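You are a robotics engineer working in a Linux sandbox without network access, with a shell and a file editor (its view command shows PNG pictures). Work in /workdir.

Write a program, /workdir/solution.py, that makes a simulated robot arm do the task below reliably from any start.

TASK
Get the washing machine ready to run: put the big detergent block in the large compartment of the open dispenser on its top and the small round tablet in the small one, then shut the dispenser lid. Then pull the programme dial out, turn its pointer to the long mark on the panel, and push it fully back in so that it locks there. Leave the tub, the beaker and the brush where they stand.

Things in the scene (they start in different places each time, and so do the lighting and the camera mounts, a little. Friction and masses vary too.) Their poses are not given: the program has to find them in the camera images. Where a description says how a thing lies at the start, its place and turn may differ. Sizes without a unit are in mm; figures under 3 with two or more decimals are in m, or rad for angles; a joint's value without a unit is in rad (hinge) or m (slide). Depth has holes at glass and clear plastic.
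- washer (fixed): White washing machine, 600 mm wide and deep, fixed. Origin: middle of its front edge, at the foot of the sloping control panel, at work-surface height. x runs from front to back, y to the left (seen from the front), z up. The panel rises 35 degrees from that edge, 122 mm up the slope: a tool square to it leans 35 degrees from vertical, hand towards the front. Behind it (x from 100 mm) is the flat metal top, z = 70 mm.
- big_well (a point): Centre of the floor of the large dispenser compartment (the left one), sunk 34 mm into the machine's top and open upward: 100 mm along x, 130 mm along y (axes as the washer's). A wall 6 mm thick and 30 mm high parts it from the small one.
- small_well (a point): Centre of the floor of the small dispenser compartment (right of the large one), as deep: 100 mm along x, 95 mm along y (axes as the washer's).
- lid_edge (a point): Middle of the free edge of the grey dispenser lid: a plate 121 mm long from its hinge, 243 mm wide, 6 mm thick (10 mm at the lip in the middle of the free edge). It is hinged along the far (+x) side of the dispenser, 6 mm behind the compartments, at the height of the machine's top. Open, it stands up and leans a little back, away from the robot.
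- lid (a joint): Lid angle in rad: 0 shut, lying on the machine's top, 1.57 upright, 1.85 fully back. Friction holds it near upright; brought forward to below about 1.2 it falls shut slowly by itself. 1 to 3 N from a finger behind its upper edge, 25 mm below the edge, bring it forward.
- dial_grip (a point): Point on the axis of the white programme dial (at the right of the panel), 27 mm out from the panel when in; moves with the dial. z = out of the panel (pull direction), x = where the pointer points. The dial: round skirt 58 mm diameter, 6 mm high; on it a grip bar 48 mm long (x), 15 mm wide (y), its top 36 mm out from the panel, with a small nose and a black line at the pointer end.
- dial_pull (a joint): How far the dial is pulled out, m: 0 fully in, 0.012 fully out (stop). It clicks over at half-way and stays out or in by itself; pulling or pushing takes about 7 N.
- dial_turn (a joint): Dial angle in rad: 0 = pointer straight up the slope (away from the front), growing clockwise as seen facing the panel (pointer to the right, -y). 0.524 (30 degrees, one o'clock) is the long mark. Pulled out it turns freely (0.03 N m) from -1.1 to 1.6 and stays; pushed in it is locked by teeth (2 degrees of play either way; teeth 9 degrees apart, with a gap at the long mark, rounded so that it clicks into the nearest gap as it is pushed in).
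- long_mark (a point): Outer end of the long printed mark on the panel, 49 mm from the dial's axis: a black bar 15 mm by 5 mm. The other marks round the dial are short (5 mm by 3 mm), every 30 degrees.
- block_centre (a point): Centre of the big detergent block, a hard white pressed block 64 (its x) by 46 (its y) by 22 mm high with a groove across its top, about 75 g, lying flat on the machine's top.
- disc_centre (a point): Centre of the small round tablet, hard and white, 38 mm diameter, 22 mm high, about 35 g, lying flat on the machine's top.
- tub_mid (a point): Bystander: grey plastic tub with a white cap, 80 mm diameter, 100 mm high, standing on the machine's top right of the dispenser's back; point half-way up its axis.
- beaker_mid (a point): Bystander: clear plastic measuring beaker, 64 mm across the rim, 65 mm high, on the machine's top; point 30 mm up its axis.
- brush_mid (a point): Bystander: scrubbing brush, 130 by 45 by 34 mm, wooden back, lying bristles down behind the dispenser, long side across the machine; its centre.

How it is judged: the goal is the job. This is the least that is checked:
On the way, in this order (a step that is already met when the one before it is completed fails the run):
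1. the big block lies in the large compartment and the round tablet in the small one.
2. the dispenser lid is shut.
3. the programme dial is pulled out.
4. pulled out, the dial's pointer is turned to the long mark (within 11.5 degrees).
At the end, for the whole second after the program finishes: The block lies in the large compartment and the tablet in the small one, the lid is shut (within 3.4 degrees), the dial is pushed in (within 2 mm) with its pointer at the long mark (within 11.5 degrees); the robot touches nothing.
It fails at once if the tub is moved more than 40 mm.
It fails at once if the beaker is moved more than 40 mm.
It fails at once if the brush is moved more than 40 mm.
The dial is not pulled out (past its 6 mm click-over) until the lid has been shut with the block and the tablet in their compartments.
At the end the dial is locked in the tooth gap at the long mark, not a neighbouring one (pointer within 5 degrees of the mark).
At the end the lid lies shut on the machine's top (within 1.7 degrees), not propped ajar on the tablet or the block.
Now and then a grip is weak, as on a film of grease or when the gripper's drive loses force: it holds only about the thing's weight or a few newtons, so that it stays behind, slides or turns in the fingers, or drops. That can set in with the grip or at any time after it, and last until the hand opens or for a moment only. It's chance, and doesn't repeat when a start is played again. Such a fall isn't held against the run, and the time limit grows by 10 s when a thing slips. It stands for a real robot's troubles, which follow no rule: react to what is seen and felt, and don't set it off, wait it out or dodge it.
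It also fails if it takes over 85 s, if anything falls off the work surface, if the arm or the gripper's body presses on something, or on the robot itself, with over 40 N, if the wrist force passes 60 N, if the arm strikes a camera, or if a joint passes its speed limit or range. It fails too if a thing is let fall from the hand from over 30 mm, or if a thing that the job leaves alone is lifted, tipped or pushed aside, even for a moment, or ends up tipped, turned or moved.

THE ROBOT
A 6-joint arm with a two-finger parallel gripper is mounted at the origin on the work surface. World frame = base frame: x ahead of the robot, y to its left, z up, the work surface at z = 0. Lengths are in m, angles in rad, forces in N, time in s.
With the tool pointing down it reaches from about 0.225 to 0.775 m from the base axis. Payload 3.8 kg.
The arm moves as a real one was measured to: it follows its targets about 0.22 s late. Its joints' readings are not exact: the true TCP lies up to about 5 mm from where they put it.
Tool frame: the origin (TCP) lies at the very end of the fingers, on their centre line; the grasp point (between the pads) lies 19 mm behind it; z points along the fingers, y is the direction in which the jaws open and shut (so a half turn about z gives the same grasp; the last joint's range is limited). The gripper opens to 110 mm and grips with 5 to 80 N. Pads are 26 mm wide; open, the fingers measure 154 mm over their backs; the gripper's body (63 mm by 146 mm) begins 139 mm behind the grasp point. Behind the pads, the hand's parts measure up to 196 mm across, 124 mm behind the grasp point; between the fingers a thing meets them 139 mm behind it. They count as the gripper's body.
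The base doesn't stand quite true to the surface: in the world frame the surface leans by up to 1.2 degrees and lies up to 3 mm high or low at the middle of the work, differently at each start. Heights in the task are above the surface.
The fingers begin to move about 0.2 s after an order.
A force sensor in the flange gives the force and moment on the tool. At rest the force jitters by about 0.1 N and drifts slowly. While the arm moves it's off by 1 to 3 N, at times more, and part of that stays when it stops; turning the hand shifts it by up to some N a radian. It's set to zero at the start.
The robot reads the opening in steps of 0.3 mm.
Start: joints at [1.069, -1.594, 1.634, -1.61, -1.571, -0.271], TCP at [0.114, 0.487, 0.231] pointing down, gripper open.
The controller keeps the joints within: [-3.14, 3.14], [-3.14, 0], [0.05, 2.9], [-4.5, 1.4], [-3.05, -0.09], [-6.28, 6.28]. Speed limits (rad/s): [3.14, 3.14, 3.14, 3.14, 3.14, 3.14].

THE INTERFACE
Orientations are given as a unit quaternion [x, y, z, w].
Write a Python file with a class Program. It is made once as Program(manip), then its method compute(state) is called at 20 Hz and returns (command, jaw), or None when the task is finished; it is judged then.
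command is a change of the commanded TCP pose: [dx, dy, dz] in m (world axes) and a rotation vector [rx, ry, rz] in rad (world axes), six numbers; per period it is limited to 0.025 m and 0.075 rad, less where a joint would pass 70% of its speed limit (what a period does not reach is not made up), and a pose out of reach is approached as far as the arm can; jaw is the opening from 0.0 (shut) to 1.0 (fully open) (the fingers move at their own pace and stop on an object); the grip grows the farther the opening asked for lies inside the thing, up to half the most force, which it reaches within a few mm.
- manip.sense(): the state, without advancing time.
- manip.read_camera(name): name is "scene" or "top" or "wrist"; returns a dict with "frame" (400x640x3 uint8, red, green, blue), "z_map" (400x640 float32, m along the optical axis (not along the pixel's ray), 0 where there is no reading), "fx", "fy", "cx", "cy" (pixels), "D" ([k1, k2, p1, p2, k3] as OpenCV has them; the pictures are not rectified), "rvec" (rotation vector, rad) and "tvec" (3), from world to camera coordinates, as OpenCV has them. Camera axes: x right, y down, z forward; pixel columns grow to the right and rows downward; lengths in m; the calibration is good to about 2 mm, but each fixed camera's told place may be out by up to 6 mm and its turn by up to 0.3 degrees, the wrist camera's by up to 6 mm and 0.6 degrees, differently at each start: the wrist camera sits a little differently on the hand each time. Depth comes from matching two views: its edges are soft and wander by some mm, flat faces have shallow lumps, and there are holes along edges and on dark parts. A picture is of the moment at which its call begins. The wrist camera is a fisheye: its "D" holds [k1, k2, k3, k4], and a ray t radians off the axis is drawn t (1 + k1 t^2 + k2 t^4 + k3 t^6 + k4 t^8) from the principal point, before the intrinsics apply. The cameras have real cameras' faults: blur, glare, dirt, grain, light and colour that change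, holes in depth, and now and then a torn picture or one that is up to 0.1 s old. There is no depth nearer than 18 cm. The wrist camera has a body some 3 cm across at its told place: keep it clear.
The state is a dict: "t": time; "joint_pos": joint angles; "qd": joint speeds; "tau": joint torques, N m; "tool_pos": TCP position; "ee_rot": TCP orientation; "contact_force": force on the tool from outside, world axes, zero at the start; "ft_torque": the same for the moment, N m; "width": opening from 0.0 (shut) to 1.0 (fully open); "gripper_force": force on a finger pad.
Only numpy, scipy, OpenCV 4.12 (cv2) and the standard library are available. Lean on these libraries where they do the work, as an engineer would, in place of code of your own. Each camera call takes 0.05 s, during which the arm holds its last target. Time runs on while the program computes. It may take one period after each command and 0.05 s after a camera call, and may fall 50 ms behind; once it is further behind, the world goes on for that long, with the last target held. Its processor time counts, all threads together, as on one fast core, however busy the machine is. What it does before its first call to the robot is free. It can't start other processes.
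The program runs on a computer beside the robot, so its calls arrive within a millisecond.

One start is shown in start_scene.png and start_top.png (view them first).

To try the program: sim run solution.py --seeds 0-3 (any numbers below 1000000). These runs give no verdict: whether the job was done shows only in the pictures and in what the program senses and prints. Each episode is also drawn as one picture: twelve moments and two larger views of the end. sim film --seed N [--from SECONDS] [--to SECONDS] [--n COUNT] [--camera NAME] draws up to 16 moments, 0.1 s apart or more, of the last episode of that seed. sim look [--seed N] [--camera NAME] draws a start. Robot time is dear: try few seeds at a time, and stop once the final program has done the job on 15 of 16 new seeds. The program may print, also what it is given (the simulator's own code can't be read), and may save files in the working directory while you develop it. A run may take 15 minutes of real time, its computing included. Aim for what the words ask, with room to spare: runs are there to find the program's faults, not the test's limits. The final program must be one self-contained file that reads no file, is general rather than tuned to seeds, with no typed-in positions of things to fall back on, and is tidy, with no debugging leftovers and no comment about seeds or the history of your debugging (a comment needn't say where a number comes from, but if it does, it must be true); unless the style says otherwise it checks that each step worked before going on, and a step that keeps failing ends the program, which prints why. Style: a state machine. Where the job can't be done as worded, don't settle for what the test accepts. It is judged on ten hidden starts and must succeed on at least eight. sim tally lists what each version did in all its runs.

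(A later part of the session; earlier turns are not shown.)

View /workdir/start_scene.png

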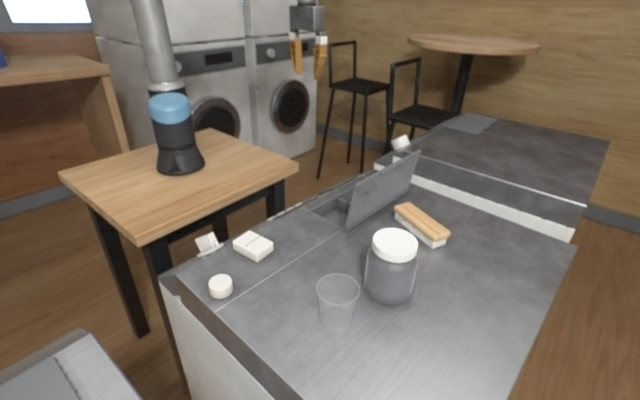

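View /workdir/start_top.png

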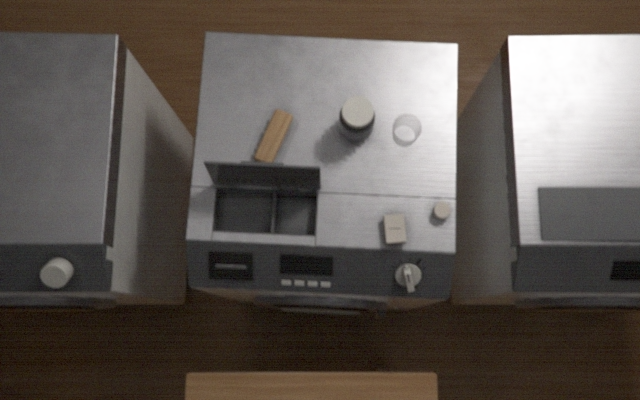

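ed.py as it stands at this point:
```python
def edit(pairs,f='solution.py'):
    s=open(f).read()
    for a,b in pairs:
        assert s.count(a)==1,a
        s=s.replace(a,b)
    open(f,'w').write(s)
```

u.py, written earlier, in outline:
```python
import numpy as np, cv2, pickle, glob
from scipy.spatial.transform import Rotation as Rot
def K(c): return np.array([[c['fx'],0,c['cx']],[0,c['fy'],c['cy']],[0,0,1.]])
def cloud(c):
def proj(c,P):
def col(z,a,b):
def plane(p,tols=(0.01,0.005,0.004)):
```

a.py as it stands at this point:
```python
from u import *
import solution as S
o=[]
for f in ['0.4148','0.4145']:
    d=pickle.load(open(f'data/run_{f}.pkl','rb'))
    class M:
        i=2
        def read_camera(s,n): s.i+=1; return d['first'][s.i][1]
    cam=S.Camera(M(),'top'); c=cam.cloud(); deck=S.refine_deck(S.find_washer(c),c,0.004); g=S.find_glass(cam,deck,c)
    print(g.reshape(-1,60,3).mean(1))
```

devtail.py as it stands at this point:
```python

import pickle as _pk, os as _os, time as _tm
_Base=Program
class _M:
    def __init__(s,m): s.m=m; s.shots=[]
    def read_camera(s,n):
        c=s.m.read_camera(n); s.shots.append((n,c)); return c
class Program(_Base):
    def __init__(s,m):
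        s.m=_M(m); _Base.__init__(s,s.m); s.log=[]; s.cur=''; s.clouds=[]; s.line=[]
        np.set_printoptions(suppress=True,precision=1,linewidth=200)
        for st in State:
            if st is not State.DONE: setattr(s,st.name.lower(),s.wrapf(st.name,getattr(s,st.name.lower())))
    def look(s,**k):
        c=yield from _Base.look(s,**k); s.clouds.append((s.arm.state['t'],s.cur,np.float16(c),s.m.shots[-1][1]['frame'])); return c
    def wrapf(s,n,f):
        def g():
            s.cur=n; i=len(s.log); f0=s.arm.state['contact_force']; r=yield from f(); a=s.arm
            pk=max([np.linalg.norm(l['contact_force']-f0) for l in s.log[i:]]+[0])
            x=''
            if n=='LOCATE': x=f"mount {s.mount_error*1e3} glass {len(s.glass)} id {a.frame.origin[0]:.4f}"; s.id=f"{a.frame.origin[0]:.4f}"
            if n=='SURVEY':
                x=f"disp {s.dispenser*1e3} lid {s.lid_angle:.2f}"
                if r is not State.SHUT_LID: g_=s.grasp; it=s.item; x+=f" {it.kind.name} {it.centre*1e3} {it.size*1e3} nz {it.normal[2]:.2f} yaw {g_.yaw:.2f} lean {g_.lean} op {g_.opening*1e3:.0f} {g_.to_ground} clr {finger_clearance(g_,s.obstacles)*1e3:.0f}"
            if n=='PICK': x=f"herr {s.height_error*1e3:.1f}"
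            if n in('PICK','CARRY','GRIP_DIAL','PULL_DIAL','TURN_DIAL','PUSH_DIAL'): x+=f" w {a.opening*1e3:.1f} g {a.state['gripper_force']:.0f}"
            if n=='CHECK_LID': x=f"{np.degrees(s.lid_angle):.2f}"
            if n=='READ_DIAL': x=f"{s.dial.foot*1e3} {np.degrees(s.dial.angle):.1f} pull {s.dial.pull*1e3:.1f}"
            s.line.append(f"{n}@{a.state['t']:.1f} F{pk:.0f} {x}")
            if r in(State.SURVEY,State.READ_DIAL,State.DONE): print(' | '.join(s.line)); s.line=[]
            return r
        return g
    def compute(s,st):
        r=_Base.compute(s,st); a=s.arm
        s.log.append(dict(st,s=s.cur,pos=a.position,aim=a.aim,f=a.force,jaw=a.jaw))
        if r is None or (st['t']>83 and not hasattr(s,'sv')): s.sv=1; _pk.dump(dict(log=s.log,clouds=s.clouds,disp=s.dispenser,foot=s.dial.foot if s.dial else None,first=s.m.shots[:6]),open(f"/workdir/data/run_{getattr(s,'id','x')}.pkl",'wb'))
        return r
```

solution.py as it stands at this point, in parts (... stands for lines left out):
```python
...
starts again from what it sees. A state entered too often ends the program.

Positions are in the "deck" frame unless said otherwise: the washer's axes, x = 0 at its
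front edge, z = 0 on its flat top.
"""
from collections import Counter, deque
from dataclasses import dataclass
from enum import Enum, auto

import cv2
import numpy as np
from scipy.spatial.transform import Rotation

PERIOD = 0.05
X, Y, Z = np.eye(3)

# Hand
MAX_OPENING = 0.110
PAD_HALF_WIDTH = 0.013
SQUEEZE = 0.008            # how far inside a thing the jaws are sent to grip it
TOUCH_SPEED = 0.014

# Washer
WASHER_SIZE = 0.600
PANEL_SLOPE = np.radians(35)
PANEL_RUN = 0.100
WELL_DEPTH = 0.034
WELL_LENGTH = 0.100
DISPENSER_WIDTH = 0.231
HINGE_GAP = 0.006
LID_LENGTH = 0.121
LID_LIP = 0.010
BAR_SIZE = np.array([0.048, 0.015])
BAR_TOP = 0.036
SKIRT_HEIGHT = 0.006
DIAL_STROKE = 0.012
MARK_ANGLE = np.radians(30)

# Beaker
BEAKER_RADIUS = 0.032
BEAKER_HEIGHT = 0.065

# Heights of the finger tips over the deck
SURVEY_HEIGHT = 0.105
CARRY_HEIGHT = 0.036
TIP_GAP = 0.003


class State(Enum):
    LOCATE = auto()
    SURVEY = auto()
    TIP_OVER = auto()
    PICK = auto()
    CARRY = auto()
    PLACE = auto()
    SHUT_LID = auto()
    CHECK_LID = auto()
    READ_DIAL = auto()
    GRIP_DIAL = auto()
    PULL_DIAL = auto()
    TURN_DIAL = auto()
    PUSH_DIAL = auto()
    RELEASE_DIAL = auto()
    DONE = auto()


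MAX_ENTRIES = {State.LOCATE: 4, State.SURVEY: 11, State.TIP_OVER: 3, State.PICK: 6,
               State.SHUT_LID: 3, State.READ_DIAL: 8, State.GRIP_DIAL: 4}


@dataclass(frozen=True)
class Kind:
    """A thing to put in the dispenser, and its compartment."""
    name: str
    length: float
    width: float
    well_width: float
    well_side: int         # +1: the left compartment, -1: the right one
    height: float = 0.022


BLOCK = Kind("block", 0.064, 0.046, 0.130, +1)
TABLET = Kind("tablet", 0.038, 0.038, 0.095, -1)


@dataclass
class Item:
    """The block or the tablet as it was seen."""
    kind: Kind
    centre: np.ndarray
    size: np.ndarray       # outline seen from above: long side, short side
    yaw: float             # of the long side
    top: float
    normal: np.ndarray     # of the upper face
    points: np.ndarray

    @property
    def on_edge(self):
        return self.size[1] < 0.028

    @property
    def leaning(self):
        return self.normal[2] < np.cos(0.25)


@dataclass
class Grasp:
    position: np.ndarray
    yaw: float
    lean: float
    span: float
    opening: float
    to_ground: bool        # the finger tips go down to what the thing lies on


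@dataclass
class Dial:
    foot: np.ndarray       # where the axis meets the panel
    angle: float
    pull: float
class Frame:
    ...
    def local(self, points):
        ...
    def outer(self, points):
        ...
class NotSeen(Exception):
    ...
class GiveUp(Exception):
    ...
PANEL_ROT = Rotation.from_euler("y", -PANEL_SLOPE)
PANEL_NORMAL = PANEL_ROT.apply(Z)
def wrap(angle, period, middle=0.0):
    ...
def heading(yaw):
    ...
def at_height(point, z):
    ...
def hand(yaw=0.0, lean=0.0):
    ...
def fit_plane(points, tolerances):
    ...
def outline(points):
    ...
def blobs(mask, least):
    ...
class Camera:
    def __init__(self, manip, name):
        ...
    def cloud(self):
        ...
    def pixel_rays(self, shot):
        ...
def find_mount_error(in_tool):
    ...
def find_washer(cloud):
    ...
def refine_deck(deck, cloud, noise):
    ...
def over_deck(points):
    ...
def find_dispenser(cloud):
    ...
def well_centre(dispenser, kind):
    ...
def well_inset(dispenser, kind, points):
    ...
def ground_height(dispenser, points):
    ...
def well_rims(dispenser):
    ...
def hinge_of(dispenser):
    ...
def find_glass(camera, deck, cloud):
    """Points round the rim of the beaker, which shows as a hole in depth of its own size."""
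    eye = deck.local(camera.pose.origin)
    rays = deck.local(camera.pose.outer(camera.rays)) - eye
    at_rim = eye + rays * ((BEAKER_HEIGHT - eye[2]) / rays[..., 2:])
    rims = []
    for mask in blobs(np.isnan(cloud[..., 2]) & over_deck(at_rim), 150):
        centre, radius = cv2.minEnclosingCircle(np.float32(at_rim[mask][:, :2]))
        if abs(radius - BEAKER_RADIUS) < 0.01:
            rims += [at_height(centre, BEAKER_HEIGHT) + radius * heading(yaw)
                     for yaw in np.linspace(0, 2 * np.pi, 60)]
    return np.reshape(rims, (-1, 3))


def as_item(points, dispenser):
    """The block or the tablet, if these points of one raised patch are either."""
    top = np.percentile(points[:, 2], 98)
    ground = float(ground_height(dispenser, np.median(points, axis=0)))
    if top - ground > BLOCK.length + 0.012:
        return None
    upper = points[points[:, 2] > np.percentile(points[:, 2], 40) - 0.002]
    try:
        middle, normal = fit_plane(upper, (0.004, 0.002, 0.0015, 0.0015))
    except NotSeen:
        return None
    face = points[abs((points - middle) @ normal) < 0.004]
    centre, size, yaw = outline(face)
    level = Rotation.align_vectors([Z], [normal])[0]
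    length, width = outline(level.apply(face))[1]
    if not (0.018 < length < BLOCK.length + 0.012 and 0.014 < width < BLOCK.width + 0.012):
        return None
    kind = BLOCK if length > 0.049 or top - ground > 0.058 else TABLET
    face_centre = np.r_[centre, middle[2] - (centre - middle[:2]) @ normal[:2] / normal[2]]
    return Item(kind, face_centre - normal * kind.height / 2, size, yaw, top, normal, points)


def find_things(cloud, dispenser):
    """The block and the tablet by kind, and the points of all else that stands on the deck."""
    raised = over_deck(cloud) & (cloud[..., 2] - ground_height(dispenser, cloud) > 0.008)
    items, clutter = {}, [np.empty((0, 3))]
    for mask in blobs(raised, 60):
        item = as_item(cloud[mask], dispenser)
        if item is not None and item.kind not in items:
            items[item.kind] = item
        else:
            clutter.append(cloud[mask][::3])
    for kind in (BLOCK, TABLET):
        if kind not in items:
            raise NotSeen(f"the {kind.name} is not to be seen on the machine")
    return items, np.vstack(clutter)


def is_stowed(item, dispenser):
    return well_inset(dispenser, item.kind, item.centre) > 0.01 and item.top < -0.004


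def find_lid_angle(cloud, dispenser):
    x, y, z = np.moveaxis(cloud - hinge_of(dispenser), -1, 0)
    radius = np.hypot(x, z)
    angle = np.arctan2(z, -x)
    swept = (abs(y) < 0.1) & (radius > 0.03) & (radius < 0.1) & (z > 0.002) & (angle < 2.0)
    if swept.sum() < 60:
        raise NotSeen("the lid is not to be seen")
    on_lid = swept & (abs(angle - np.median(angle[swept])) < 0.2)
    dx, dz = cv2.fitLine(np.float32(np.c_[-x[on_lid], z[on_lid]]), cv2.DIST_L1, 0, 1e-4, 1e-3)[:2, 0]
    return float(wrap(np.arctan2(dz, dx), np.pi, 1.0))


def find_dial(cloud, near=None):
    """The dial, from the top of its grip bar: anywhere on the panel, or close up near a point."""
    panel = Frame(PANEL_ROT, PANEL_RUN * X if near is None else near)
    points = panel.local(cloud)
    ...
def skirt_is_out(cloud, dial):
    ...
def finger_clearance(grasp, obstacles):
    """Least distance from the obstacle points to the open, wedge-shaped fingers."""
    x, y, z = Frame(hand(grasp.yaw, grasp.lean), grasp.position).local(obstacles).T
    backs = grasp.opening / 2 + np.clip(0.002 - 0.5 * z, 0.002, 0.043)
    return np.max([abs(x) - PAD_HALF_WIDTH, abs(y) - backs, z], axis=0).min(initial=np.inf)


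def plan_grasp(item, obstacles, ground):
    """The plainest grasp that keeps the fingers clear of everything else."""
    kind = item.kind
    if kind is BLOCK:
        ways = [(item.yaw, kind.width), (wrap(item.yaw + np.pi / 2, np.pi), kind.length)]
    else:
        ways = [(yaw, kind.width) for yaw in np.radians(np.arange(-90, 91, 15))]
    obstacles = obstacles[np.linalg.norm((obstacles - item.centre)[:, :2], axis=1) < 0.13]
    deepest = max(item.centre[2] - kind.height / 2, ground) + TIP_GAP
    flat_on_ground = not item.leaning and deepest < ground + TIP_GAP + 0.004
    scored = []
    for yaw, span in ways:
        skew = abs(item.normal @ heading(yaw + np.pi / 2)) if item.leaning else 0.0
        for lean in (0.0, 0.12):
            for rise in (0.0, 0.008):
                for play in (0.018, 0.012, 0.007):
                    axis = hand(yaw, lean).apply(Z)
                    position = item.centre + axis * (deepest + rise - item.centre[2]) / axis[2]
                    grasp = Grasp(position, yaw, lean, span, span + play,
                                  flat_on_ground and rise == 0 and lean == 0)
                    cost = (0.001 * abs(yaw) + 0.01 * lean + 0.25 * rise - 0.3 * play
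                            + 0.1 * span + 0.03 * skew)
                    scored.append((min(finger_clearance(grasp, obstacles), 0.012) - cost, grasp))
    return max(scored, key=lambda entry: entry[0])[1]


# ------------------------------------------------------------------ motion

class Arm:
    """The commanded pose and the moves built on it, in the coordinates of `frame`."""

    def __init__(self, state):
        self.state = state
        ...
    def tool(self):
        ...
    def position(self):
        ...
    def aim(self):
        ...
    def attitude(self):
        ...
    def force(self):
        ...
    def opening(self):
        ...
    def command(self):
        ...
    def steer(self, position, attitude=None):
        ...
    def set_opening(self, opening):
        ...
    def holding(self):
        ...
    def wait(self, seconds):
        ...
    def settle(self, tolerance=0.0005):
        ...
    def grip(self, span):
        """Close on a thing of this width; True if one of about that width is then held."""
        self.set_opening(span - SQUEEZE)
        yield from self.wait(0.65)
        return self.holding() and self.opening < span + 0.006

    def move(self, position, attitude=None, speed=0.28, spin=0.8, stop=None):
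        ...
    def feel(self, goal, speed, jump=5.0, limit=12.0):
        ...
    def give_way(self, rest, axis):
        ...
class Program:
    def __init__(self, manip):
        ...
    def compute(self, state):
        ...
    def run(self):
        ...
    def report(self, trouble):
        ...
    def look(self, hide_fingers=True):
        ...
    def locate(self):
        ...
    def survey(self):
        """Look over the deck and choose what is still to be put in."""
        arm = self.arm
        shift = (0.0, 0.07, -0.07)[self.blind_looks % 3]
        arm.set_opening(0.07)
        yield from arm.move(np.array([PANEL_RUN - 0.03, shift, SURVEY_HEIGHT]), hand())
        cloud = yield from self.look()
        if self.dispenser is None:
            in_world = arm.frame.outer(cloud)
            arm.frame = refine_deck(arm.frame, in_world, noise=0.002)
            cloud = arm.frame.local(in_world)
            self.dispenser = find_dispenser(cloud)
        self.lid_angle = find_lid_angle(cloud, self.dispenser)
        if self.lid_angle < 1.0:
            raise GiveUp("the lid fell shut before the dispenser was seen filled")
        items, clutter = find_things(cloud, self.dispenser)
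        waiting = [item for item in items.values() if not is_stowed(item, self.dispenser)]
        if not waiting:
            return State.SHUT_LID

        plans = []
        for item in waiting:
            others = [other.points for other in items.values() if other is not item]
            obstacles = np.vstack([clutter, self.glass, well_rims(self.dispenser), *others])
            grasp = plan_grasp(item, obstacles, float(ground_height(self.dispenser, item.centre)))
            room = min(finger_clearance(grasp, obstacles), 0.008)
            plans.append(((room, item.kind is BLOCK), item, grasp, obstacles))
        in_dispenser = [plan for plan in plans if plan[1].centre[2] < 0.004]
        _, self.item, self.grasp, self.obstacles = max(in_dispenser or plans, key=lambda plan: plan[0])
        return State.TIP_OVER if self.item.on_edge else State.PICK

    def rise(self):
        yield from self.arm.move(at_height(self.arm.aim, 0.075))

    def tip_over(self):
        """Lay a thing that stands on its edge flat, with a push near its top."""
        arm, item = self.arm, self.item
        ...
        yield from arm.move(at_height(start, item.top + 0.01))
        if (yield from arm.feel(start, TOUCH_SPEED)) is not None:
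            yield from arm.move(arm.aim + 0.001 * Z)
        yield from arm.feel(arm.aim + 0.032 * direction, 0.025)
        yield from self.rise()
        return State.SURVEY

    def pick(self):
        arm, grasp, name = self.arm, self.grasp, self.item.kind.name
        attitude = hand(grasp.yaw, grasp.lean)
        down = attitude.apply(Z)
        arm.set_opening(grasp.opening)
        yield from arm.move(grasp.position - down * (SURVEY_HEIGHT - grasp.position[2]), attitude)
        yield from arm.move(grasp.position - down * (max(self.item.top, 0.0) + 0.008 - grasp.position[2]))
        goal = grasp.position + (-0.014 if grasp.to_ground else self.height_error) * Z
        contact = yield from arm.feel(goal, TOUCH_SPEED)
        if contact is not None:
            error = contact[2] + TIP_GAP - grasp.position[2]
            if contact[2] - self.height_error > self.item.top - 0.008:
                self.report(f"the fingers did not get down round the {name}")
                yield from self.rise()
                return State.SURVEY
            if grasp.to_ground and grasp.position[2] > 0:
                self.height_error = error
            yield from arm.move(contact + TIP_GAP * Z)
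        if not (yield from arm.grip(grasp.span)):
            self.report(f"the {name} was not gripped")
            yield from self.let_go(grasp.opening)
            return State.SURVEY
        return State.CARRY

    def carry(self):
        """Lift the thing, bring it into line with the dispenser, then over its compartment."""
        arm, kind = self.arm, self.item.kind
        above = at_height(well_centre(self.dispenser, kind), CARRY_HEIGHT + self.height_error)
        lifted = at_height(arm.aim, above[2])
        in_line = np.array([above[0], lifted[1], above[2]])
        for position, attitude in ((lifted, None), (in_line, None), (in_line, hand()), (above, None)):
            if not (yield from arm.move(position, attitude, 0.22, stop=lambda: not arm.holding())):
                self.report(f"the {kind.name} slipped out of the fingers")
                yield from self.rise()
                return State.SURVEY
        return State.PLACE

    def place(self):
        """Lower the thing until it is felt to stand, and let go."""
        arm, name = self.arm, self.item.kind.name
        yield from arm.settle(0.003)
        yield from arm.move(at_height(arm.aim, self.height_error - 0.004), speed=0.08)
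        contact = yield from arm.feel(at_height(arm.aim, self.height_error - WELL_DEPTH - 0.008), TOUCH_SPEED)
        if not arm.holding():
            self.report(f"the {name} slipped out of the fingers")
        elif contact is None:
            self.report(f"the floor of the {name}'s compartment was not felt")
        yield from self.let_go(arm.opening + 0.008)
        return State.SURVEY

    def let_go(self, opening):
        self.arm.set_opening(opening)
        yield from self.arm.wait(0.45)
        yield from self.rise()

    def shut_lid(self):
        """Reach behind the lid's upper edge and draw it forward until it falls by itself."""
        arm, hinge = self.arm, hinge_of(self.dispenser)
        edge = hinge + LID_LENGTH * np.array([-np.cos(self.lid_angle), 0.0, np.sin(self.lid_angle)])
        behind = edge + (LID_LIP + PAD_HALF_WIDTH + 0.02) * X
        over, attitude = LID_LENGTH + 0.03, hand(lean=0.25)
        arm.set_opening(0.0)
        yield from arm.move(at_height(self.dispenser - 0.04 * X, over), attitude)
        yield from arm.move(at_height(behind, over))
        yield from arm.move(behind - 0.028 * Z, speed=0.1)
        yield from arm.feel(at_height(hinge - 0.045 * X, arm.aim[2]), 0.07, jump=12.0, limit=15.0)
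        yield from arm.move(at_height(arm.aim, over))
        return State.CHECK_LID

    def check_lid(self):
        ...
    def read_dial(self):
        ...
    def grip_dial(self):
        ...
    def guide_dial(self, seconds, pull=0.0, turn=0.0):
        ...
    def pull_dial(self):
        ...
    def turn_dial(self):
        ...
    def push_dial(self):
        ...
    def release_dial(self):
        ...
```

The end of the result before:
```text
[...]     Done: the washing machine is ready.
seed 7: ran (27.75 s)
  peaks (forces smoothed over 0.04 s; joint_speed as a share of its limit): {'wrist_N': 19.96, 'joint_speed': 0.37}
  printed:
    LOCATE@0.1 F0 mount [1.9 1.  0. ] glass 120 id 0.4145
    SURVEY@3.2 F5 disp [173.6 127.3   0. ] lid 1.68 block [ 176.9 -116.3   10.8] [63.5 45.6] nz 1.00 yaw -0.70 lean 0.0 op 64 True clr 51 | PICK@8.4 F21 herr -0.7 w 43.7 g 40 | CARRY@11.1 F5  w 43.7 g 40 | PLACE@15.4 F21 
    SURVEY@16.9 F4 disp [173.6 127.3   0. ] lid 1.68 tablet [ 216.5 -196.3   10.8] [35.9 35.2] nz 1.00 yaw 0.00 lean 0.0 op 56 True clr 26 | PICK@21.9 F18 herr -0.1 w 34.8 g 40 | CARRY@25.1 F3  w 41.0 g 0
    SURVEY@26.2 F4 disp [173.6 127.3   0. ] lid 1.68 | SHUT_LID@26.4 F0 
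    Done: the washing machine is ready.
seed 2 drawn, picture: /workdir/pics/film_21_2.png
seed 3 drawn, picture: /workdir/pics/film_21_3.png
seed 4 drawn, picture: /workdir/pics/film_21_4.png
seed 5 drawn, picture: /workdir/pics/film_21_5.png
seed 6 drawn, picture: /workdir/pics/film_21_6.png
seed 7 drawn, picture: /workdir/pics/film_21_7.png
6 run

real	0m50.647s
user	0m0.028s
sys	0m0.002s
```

```bash
cd /workdir; sim film --seed 4 --from 17.5 --to 21.1 --n 8 --camera wrist; sim film --seed 5 --from 14 --to 19.9 --n 12 --camera wrist; python3 -c "
import cv2,numpy as np,glob,os
f=sorted(glob.glob('pics/part*'),key=os.path.getmtime)[-2:]; I=[cv2.imread(x) for x in f]; cv2.imwrite('m.png',cv2.resize(np.vstack(I),None,fx=1.6,fy=1.6))"
```

View /workdir/m.png

```text
picture: /workdir/pics/part_1_4.png
picture: /workdir/pics/part_2_5.png
```

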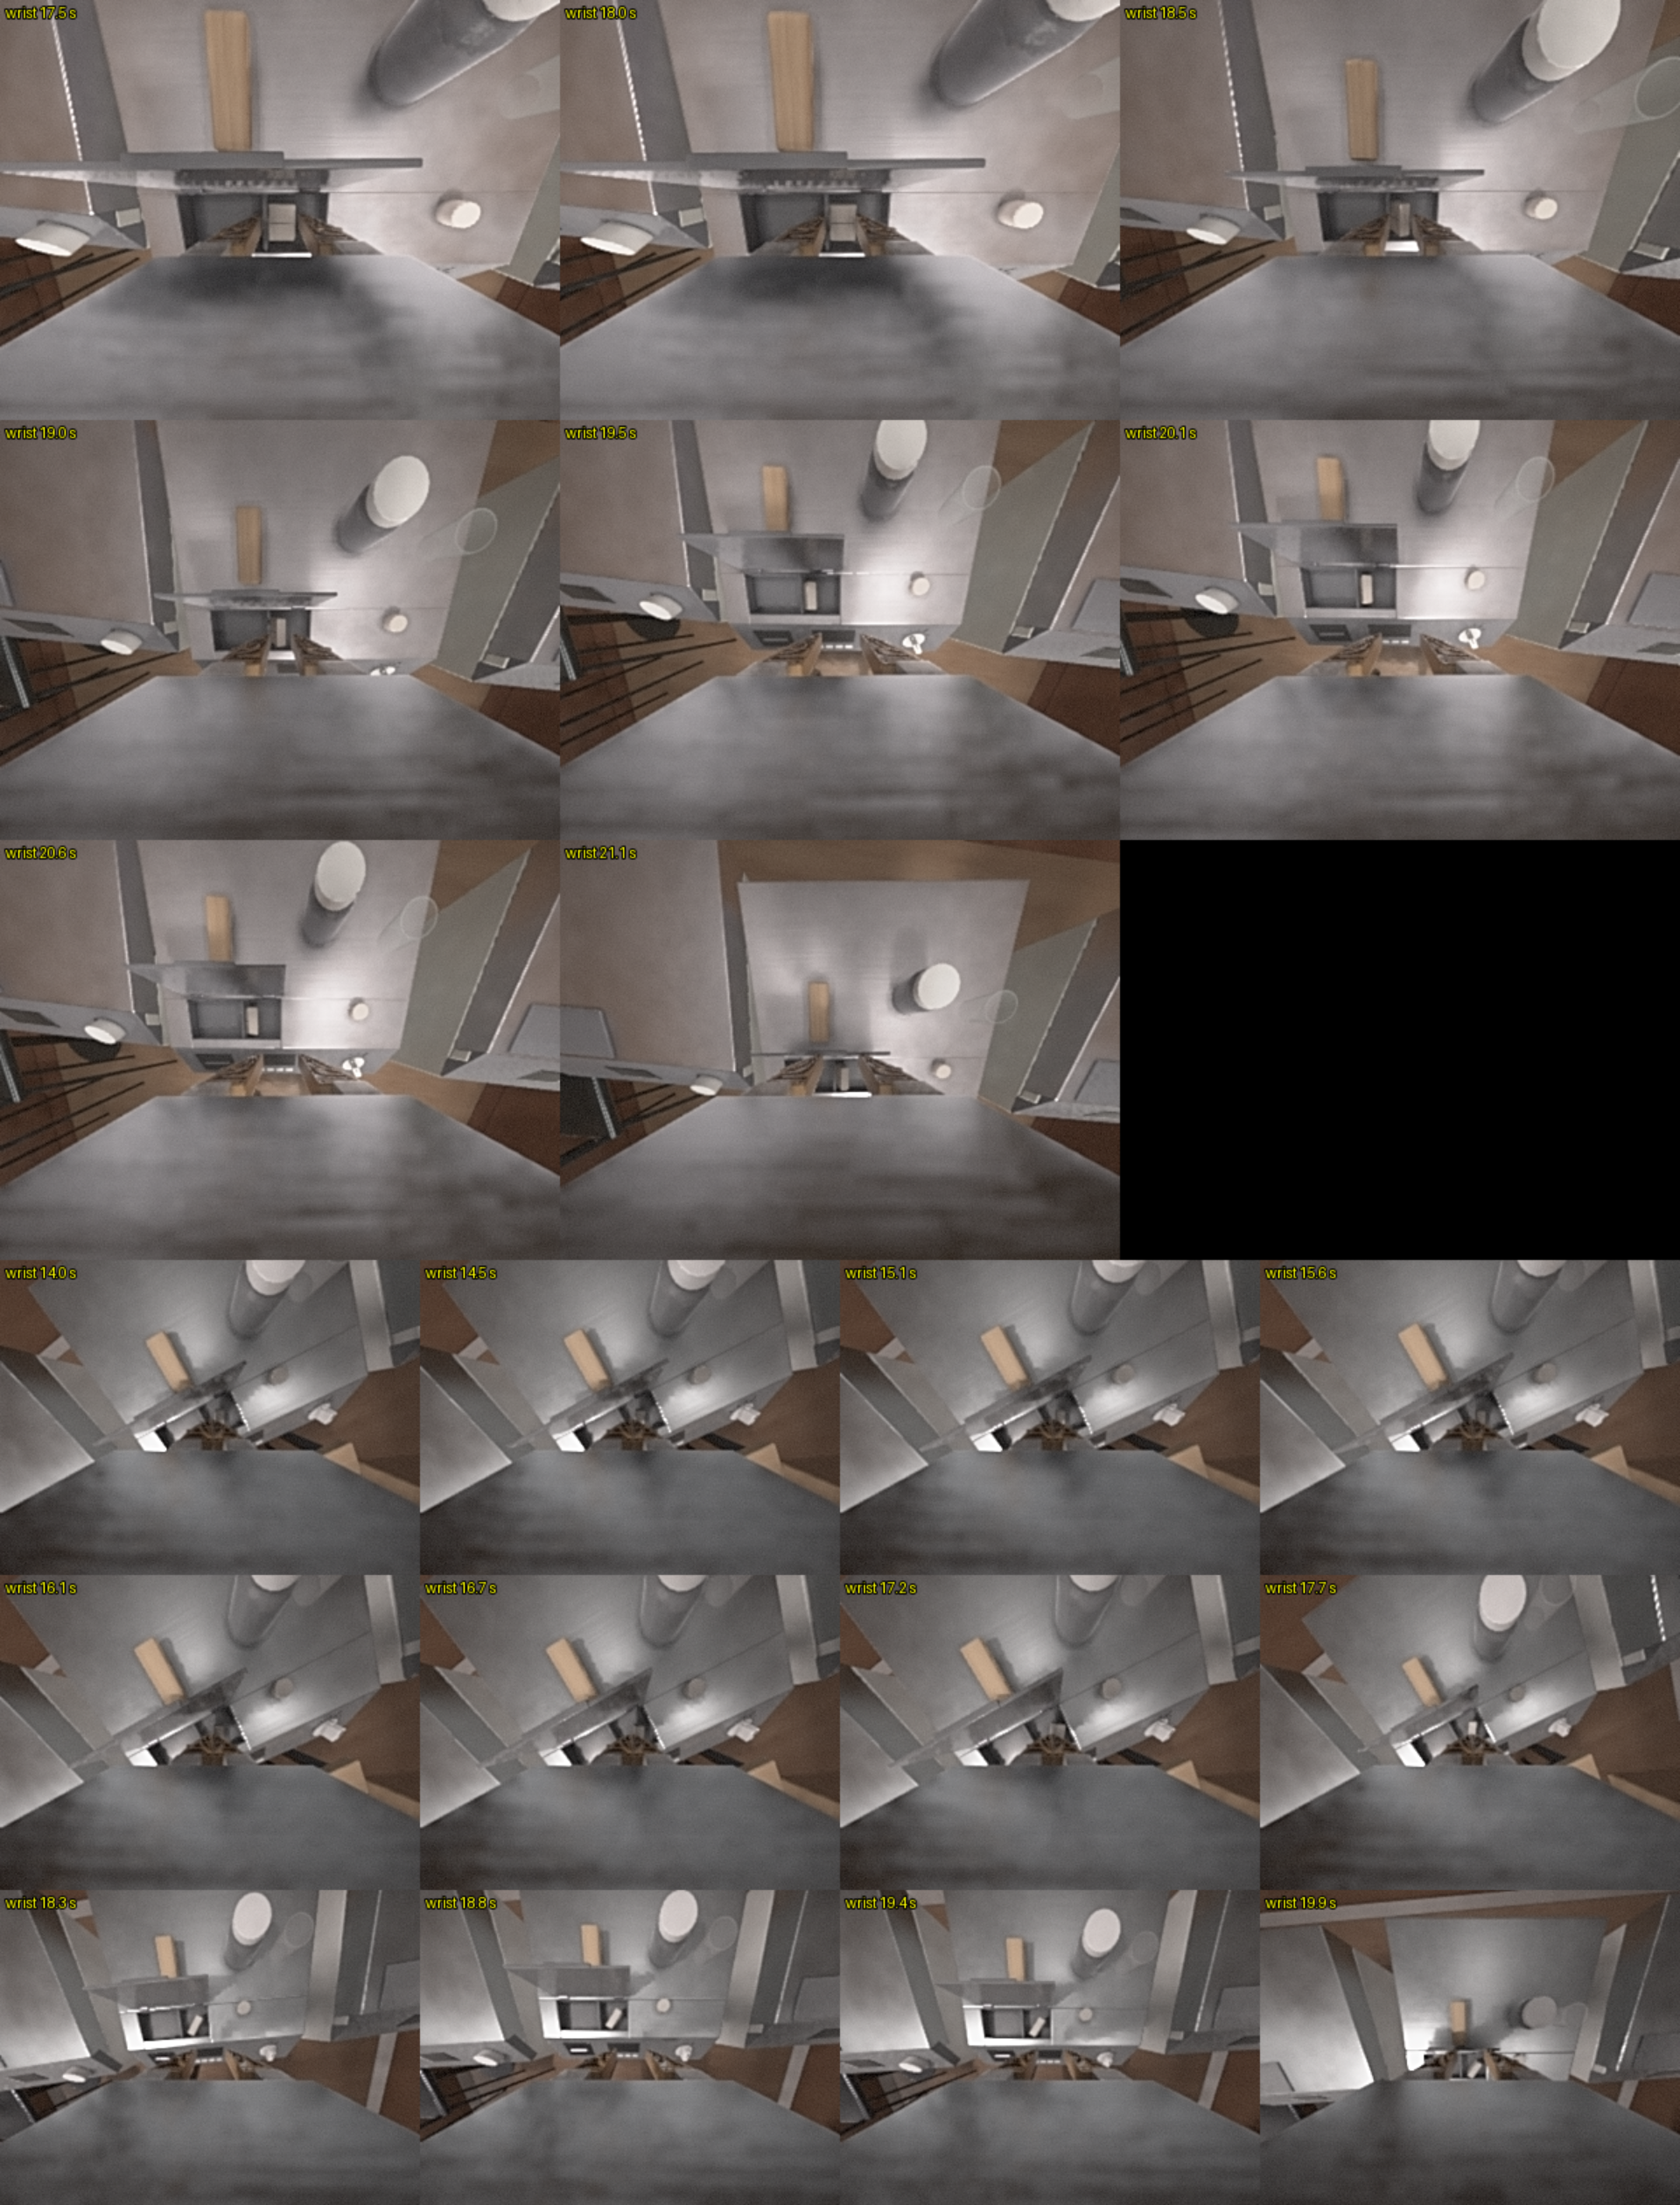

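```bash
cd /workdir; python3 - <<'E'
from ed import edit
s=open('solution.py').read()
def between(a,b,new):
    global s
    i=s.index(a); j=s.index(b,i); s=s[:i]+new+s[j:]
between('def as_item(','def is_stowed(','''def as_item(points, dispenser):
    """The block or the tablet, if these points of one raised patch have the size of either."""
    top = np.percentile(points[:, 2], 98)
    height = top - ground_height(dispenser, np.median(points, axis=0))
    if height > BLOCK.length + 0.012:
        return None
    upper = points[points[:, 2] > np.percentile(points[:, 2], 40) - 0.002]
    try:
        middle, normal = fit_plane(upper, (0.004, 0.002, 0.0015, 0.0015))
    except NotSeen:
        return None
    face = points[abs((points - middle) @ normal) < 0.004]
    size = outline(Rotation.align_vectors([Z], [normal])[0].apply(face))[1]
    _, footprint, _ = outline(points[points[:, 2] > top - 0.015])
    on_edge = footprint[1] < 0.03 and height > 0.033
    if on_edge:
        face, size, normal = points[points[:, 2] > top - 0.015], footprint, Z
    leaning = normal[2] < np.cos(0.25)

    fits = []
    for kind in (BLOCK, TABLET):
        a, b, c = kind.length, kind.width, kind.height
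        for resting in ([a, c, b], [b, c, a]) if on_edge else ([a, b, c],):
            misfit = abs(np.r_[size, height] - resting) * [1, 1, 0 if leaning else 2]
            fits.append((misfit.max(), kind, resting[2]))
    misfit, kind, tall = min(fits, key=lambda fit: fit[0])
    if misfit > 0.015:
        return None
    centre, _, yaw = outline(face)
    level = top if on_edge else middle[2] - (centre - middle[:2]) @ normal[:2] / normal[2]
    return Item(kind, np.r_[centre, level] - normal * tall / 2, yaw, top, tall, normal,
                on_edge, leaning, misfit, points)


def find_things(cloud, dispenser):
    """The block and the tablet by kind, and the points of all else that stands on the deck."""
    raised = over_deck(cloud) & (cloud[..., 2] - ground_height(dispenser, cloud) > 0.008)
    patches = [cloud[mask] for mask in blobs(raised, 60)]
    candidates = []
    for points in patches:
        x, y, _ = np.median(points, axis=0) - hinge_of(dispenser)
        behind_lid = x > 0 and abs(y) < DISPENSER_WIDTH / 2
        if not behind_lid and (item := as_item(points, dispenser)) is not None:
            candidates.append(item)
    items = {item.kind: item for item in sorted(candidates, key=lambda item: -item.misfit)}
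    for kind in (BLOCK, TABLET):
        if kind not in items:
            raise NotSeen(f"the {kind.name} is not to be seen on the machine")
    clutter = [points[::3] for points in patches if all(points is not item.points for item in items.values())]
    return items, np.vstack([np.empty((0, 3)), *clutter])


''')
between('    size: np.ndarray       # outline','@dataclass\nclass Grasp','''    yaw: float             # of the long side
    top: float             # height of its highest part
    tall: float            # its size along `normal`
    normal: np.ndarray     # of the upper face
    on_edge: bool
    leaning: bool
    misfit: float          # how far its measures are from the true ones
    points: np.ndarray


''')
between('def plan_grasp(','# ------------------------------------------------------------------ motion','''def plan_grasp(item, obstacles, ground):
    """The plainest grasp that keeps the fingers clear of everything else."""
    kind = item.kind
    if item.on_edge:
        ways = [(item.yaw, kind.height)]
    elif kind is BLOCK:
        ways = [(item.yaw, kind.width), (wrap(item.yaw + np.pi / 2, np.pi), kind.length)]
    else:
        ways = [(yaw, kind.width) for yaw in np.radians(np.arange(-90, 91, 15))]
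    obstacles = obstacles[np.linalg.norm((obstacles - item.centre)[:, :2], axis=1) < 0.13]
    bottom = item.centre[2] - item.tall / 2
    lies_flat = not item.leaning and not item.on_edge and bottom < ground + 0.004
    scored = []
    for (yaw, span), lean, rise, play in product(ways, (0.0, 0.1), (0.0, 0.01), (0.018, 0.012, 0.006)):
        hang = item.tall - kind.height + TIP_GAP + rise
        down = hand(yaw, lean).apply(Z)
        position = item.centre + down * (bottom + hang - item.centre[2]) / down[2]
        grasp = Grasp(position, yaw, lean, span, span + play, hang, lies_flat and rise == lean == 0)
        skew = abs(item.normal @ heading(yaw + np.pi / 2))
        cost = 0.001 * abs(yaw) + 0.01 * lean + 0.2 * rise - 0.3 * play + 0.1 * span + 0.05 * skew
        room = finger_clearance(grasp, obstacles)
        scored.append((min(room, 0.012) + 4 * min(room, 0.0) - cost, grasp))
    return max(scored, key=lambda entry: entry[0])[1]


''')
between('    def rise(self):','    def pick(self):','')
between('    def place(self):','    def shut_lid(self):','''    def place(self):
        """Lower the thing until it is felt to stand, and let go; one held on edge is tipped over."""
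        arm, name = self.arm, self.item.kind.name
        landing = self.height_error - WELL_DEPTH + self.grasp.hang
        if self.item.on_edge:
            yield from arm.move(arm.aim - 0.015 * Y, Rotation.from_euler("x", -TIPPING_ROLL) * hand())
        yield from arm.settle(0.003)
        yield from arm.move(at_height(arm.aim, landing + 0.03), speed=0.08)
        contact = yield from arm.feel(at_height(arm.aim, landing - 0.011), TOUCH_SPEED)
        if not arm.holding():
            self.report(f"the {name} slipped out of the fingers")
        elif contact is None:
            self.report(f"the floor of the {name}'s compartment was not felt")
        yield from self.let_go(self.grasp.span + 0.006)
        return State.SURVEY

    def let_go(self, opening):
        self.arm.set_opening(opening)
        yield from self.arm.wait(0.45)
        yield from self.rise()

    def rise(self):
        """Draw the fingers back along their length until they are well over the deck."""
        arm = self.arm
        down = arm.attitude.apply(Z)
        yield from arm.move(arm.aim + down * (0.075 - arm.aim[2]) / down[2])

''')
open('solution.py','w').write(s)
edit([("    TIP_OVER = auto()\n",""),
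("State.TIP_OVER: 3, ",""),
("return State.TIP_OVER if self.item.on_edge else State.PICK","return State.PICK"),
("    opening: float\n","    opening: float\n    hang: float            # how far the thing reaches below the finger tips\n"),
("from enum import Enum, auto\n","from enum import Enum, auto\nfrom itertools import product\n"),
("TOUCH_SPEED = 0.014\n","TOUCH_SPEED = 0.014\nTIPPING_ROLL = 0.7         # past the balance of the block or the tablet on its edge\n"),
("# Heights of the finger tips over the deck\nSURVEY_HEIGHT = 0.105\nCARRY_HEIGHT = 0.036\nTIP_GAP = 0.003\n","# Heights\nSURVEY_HEIGHT = 0.105      # finger tips over the deck\nCARRY_HEIGHT = 0.033       # underside of a carried thing over the deck\nTIP_GAP = 0.003            # finger tips over the ground in a full-depth grasp\n"),
("        above = at_height(well_centre(self.dispenser, kind), CARRY_HEIGHT + self.height_error)\n        lifted = at_height(arm.aim, above[2])\n        in_line = np.array([above[0], lifted[1], above[2]])",
 "        height = CARRY_HEIGHT + self.grasp.hang + self.height_error\n        above = at_height(well_centre(self.dispenser, kind), height)\n        lifted = at_height(arm.aim, height)\n        in_line = np.array([above[0], lifted[1], height])"),
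("self.opening < span + 0.006","self.opening < span + 0.002"),
("        centre, radius = cv2.minEnclosingCircle(np.float32(at_rim[mask][:, :2]))\n        if abs(radius - BEAKER_RADIUS) < 0.01:","        hole = at_rim[mask]\n        centre, radius = cv2.minEnclosingCircle(np.float32(hole[:, :2]))\n        if abs(radius - BEAKER_RADIUS) < 0.01 and outline(hole)[1][1] > BEAKER_RADIUS:"),
("self.item.top - 0.008:","self.item.top - 0.006:"),
("            yield from arm.move(contact + TIP_GAP * Z)\n","            yield from arm.move(contact + (TIP_GAP if grasp.to_ground else 0.001) * Z)\n"),
])
edit([("{it.size*1e3} nz","mis {it.misfit*1e3:.0f} edge {it.on_edge} hang {g_.hang*1e3:.0f} nz")],'devtail.py')
E
cat > a.py <<'E'
from u import *
import solution as S
np.set_printoptions(suppress=True,precision=1,linewidth=200)
for f in sorted(glob.glob('data/run_*')):
  d=pickle.load(open(f,'rb'))
  for t,n,c,im in d['clouds']:
    if n=='SURVEY':
      try: it,cl=S.find_things(c.astype(float),d['disp']); print(f[9:15],round(t),[(i.kind.name,str(i.centre*1e3),round(float(i.misfit)*1e3,1),bool(S.is_stowed(i,d['disp']))) for i in it.values()])
      except S.NotSeen as e: print(f,t,e)
E
python3 a.py; cat solution.py devtail.py droptail.py > drop.py; time sim run drop.py --seeds 4-5
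```

```text
0.3940 3 [('block', '[183.9 -73.1  12.8]', 5.8, False), ('tablet', '[ 190.6 -169.9   12.4]', 5.8, False)]
0.3940 16 [('block', '[170.1 182.3 -23.3]', 1.8, True), ('tablet', '[ 190.1 -171.4   10.7]', 3.9, False)]
0.3940 28 [('block', '[169.8 182.5 -23.2]', 2.1, True), ('tablet', '[171.   63.3 -23.2]', 3.3, True)]
data/run_0.4037.pkl 3.25 the block is not to be seen on the machine
0.4037 13 [('tablet', '[ 164.9 -253.4   10.9]', 2.9, False), ('block', '[170.4 176.1 -23.3]', 1.8, True)]
0.4037 25 [('tablet', '[173.9  63.2 -23.1]', 2.7, True), ('block', '[170.5 176.3 -23.3]', 1.7, True)]
0.4145 3 [('tablet', '[ 213.8 -196.1    7.9]', 4.0, False), ('block', '[ 174.3 -116.3    8.7]', 2.1, False)]
0.4145 17 [('tablet', '[ 216.6 -196.3   10.8]', 2.7, False), ('block', '[171.7 178.8 -23.3]', 1.8, True)]
0.4145 26 [('tablet', '[166.2  57.3 -23.1]', 3.5, True), ('block', '[172.  179.3 -23.2]', 2.0, True)]
0.4148 3 [('tablet', '[ 200.  -262.2    7. ]', 5.4, False), ('block', '[216.6 -68.1   8.8]', 1.9, False)]
0.4148 14 [('tablet', '[ 202.6 -261.1   10.8]', 3.7, False), ('block', '[169.8  66.2 -23.2]', 1.9, False)]
0.4148 26 [('tablet', '[ 202.3 -258.7   10.8]', 5.0, False), ('block', '[172.6 185.4 -23.3]', 1.8, True)]
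0.4148 39 [('tablet', '[173.6  66.  -23.2]', 2.7, True), ('block', '[172.4 185.5 -23.3]', 1.7, True)]
0.4238 3 [('tablet', '[198.5 -98.8   9.4]', 2.6, False), ('block', '[ 196.  -179.5    9.1]', 1.7, False)]
0.4238 16 [('tablet', '[199.3 -98.3  10.9]', 2.6, False), ('block', '[175.3 178.1 -23.3]', 1.7, True)]
0.4238 28 [('tablet', '[174.3  59.2 -23.2]', 3.8, True), ('block', '[174.6 178.1 -23.3]', 2.0, True)]
data/run_0.4283.pkl 3.1 the tablet is not to be seen on the machine
0.4283 16 [('tablet', '[ 167.3 -269.4   11. ]', 3.3, False), ('block', '[172.8 173.2 -23.3]', 1.8, True)]
0.4283 26 [('tablet', '[174.9  66.2 -23.2]', 3.6, True), ('block', '[172.6 173.2 -23.2]', 1.8, True)]
seed 4: ran (52.07 s, 0.12 s of it while the program computed)
  peaks (forces smoothed over 0.04 s; joint_speed as a share of its limit): {'wrist_N': 15.4, 'joint_speed': 0.43}
  printed:
    LOCATE@0.1 F0 mount [-0.4 -0.7  0. ] glass 60 id 0.3940
    SURVEY@3.0 F7 disp [173.2 130.    0. ] lid 1.69 block [184.  -74.4  10.7] mis 2 edge False hang 3 nz 1.00 yaw 0.75 lean 0.0 op 64 True clr 31 | PICK@7.8 F18 herr 4.3 w 43.7 g 40 | CARRY@11.3 F5  w 49.8 g 0
    17.2 s: the fingers did not get down round the block
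    SURVEY@12.6 F3 disp [173.2 130.    0. ] lid 1.69 block [169.6  81.6 -23.2] mis 2 edge False hang 13 nz 1.00 yaw 1.56 lean 0.1 op 70 False clr -6 | PICK@17.7 F12 herr 4.3 w 70.0 g 0
    24.8 s: the fingers did not get down round the block
    SURVEY@20.2 F7 disp [173.2 130.    0. ] lid 1.69 block [169.6  81.4 -23.2] mis 2 edge False hang 13 nz 1.00 yaw -1.57 lean 0.1 op 70 False clr -6 | PICK@25.2 F13 herr 4.3 w 70.0 g 0
    32.4 s: the fingers did not get down round the block
    SURVEY@27.8 F6 disp [173.2 130.    0. ] lid 1.69 block [169.8  82.  -23.2] mis 2 edge False hang 13 nz 1.00 yaw 1.57 lean 0.1 op 70 False clr -6 | PICK@32.9 F10 herr 4.3 w 70.0 g 0
    40.0 s: the fingers did not get down round the block
    SURVEY@35.4 F7 disp [173.2 130.    0. ] lid 1.69 block [169.7  81.4 -23.2] mis 2 edge False hang 13 nz 1.00 yaw -1.57 lean 0.1 op 70 False clr -6 | PICK@40.5 F14 herr 4.3 w 70.0 g 0
    47.5 s: the fingers did not get down round the block
    SURVEY@43.0 F6 disp [173.2 130.    0. ] lid 1.69 block [169.8  81.8 -23.2] mis 2 edge False hang 13 nz 1.00 yaw -1.57 lean 0.1 op 70 False clr -6 | PICK@48.0 F13 herr 4.3 w 70.0 g 0
    Giving up: PICK was tried too often: the fingers did not get down round the block
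seed 5: ran (38.15 s, 0.05 s of it while the program computed)
  peaks (forces smoothed over 0.04 s; joint_speed as a share of its limit): {'wrist_N': 16.07, 'joint_speed': 0.44}
  printed:
    LOCATE@0.1 F0 mount [-3.1 -2.   0. ] glass 60 id 0.4238
    SURVEY@3.1 F7 disp [173.2 127.2   0. ] lid 1.70 block [ 197.4 -179.3   10.8] mis 2 edge False hang 3 nz 1.00 yaw 0.19 lean 0.0 op 64 True clr 18 | PICK@8.0 F18 herr 2.4 w 43.7 g 40 | CARRY@11.2 F3  w 49.8 g 0
    SURVEY@12.4 F3 disp [173.2 127.2   0. ] lid 1.70 block [170.4  66.  -10.2] mis 2 edge True hang 27 nz 1.00 yaw 0.01 lean 0.0 op 40 False clr 15 | PICK@16.7 F3 herr 2.4 w 19.6 g 40 | CARRY@17.9 F3  w 19.6 g 40 | PLACE@23.1 F14 
    SURVEY@24.7 F8 disp [173.2 127.2   0. ] lid 1.70 tablet [199.6 -98.4  11. ] mis 3 edge False hang 3 nz 1.00 yaw 0.00 lean 0.0 op 56 True clr 31 | PICK@29.4 F15 herr 2.3 w 34.8 g 40 | CARRY@30.8 F2  w 34.8 g 40 | PLACE@35.4 F15 
    SURVEY@36.6 F3 disp [173.2 127.2   0. ] lid 1.70 | SHUT_LID@36.9 F0 
    Done: the washing machine is ready.
seed 4 drawn, picture: /workdir/pics/film_23_4.png
seed 5 drawn, picture: /workdir/pics/film_23_5.png
2 run

real	0m32.823s
user	0m0.022s
sys	0m0.008s
```

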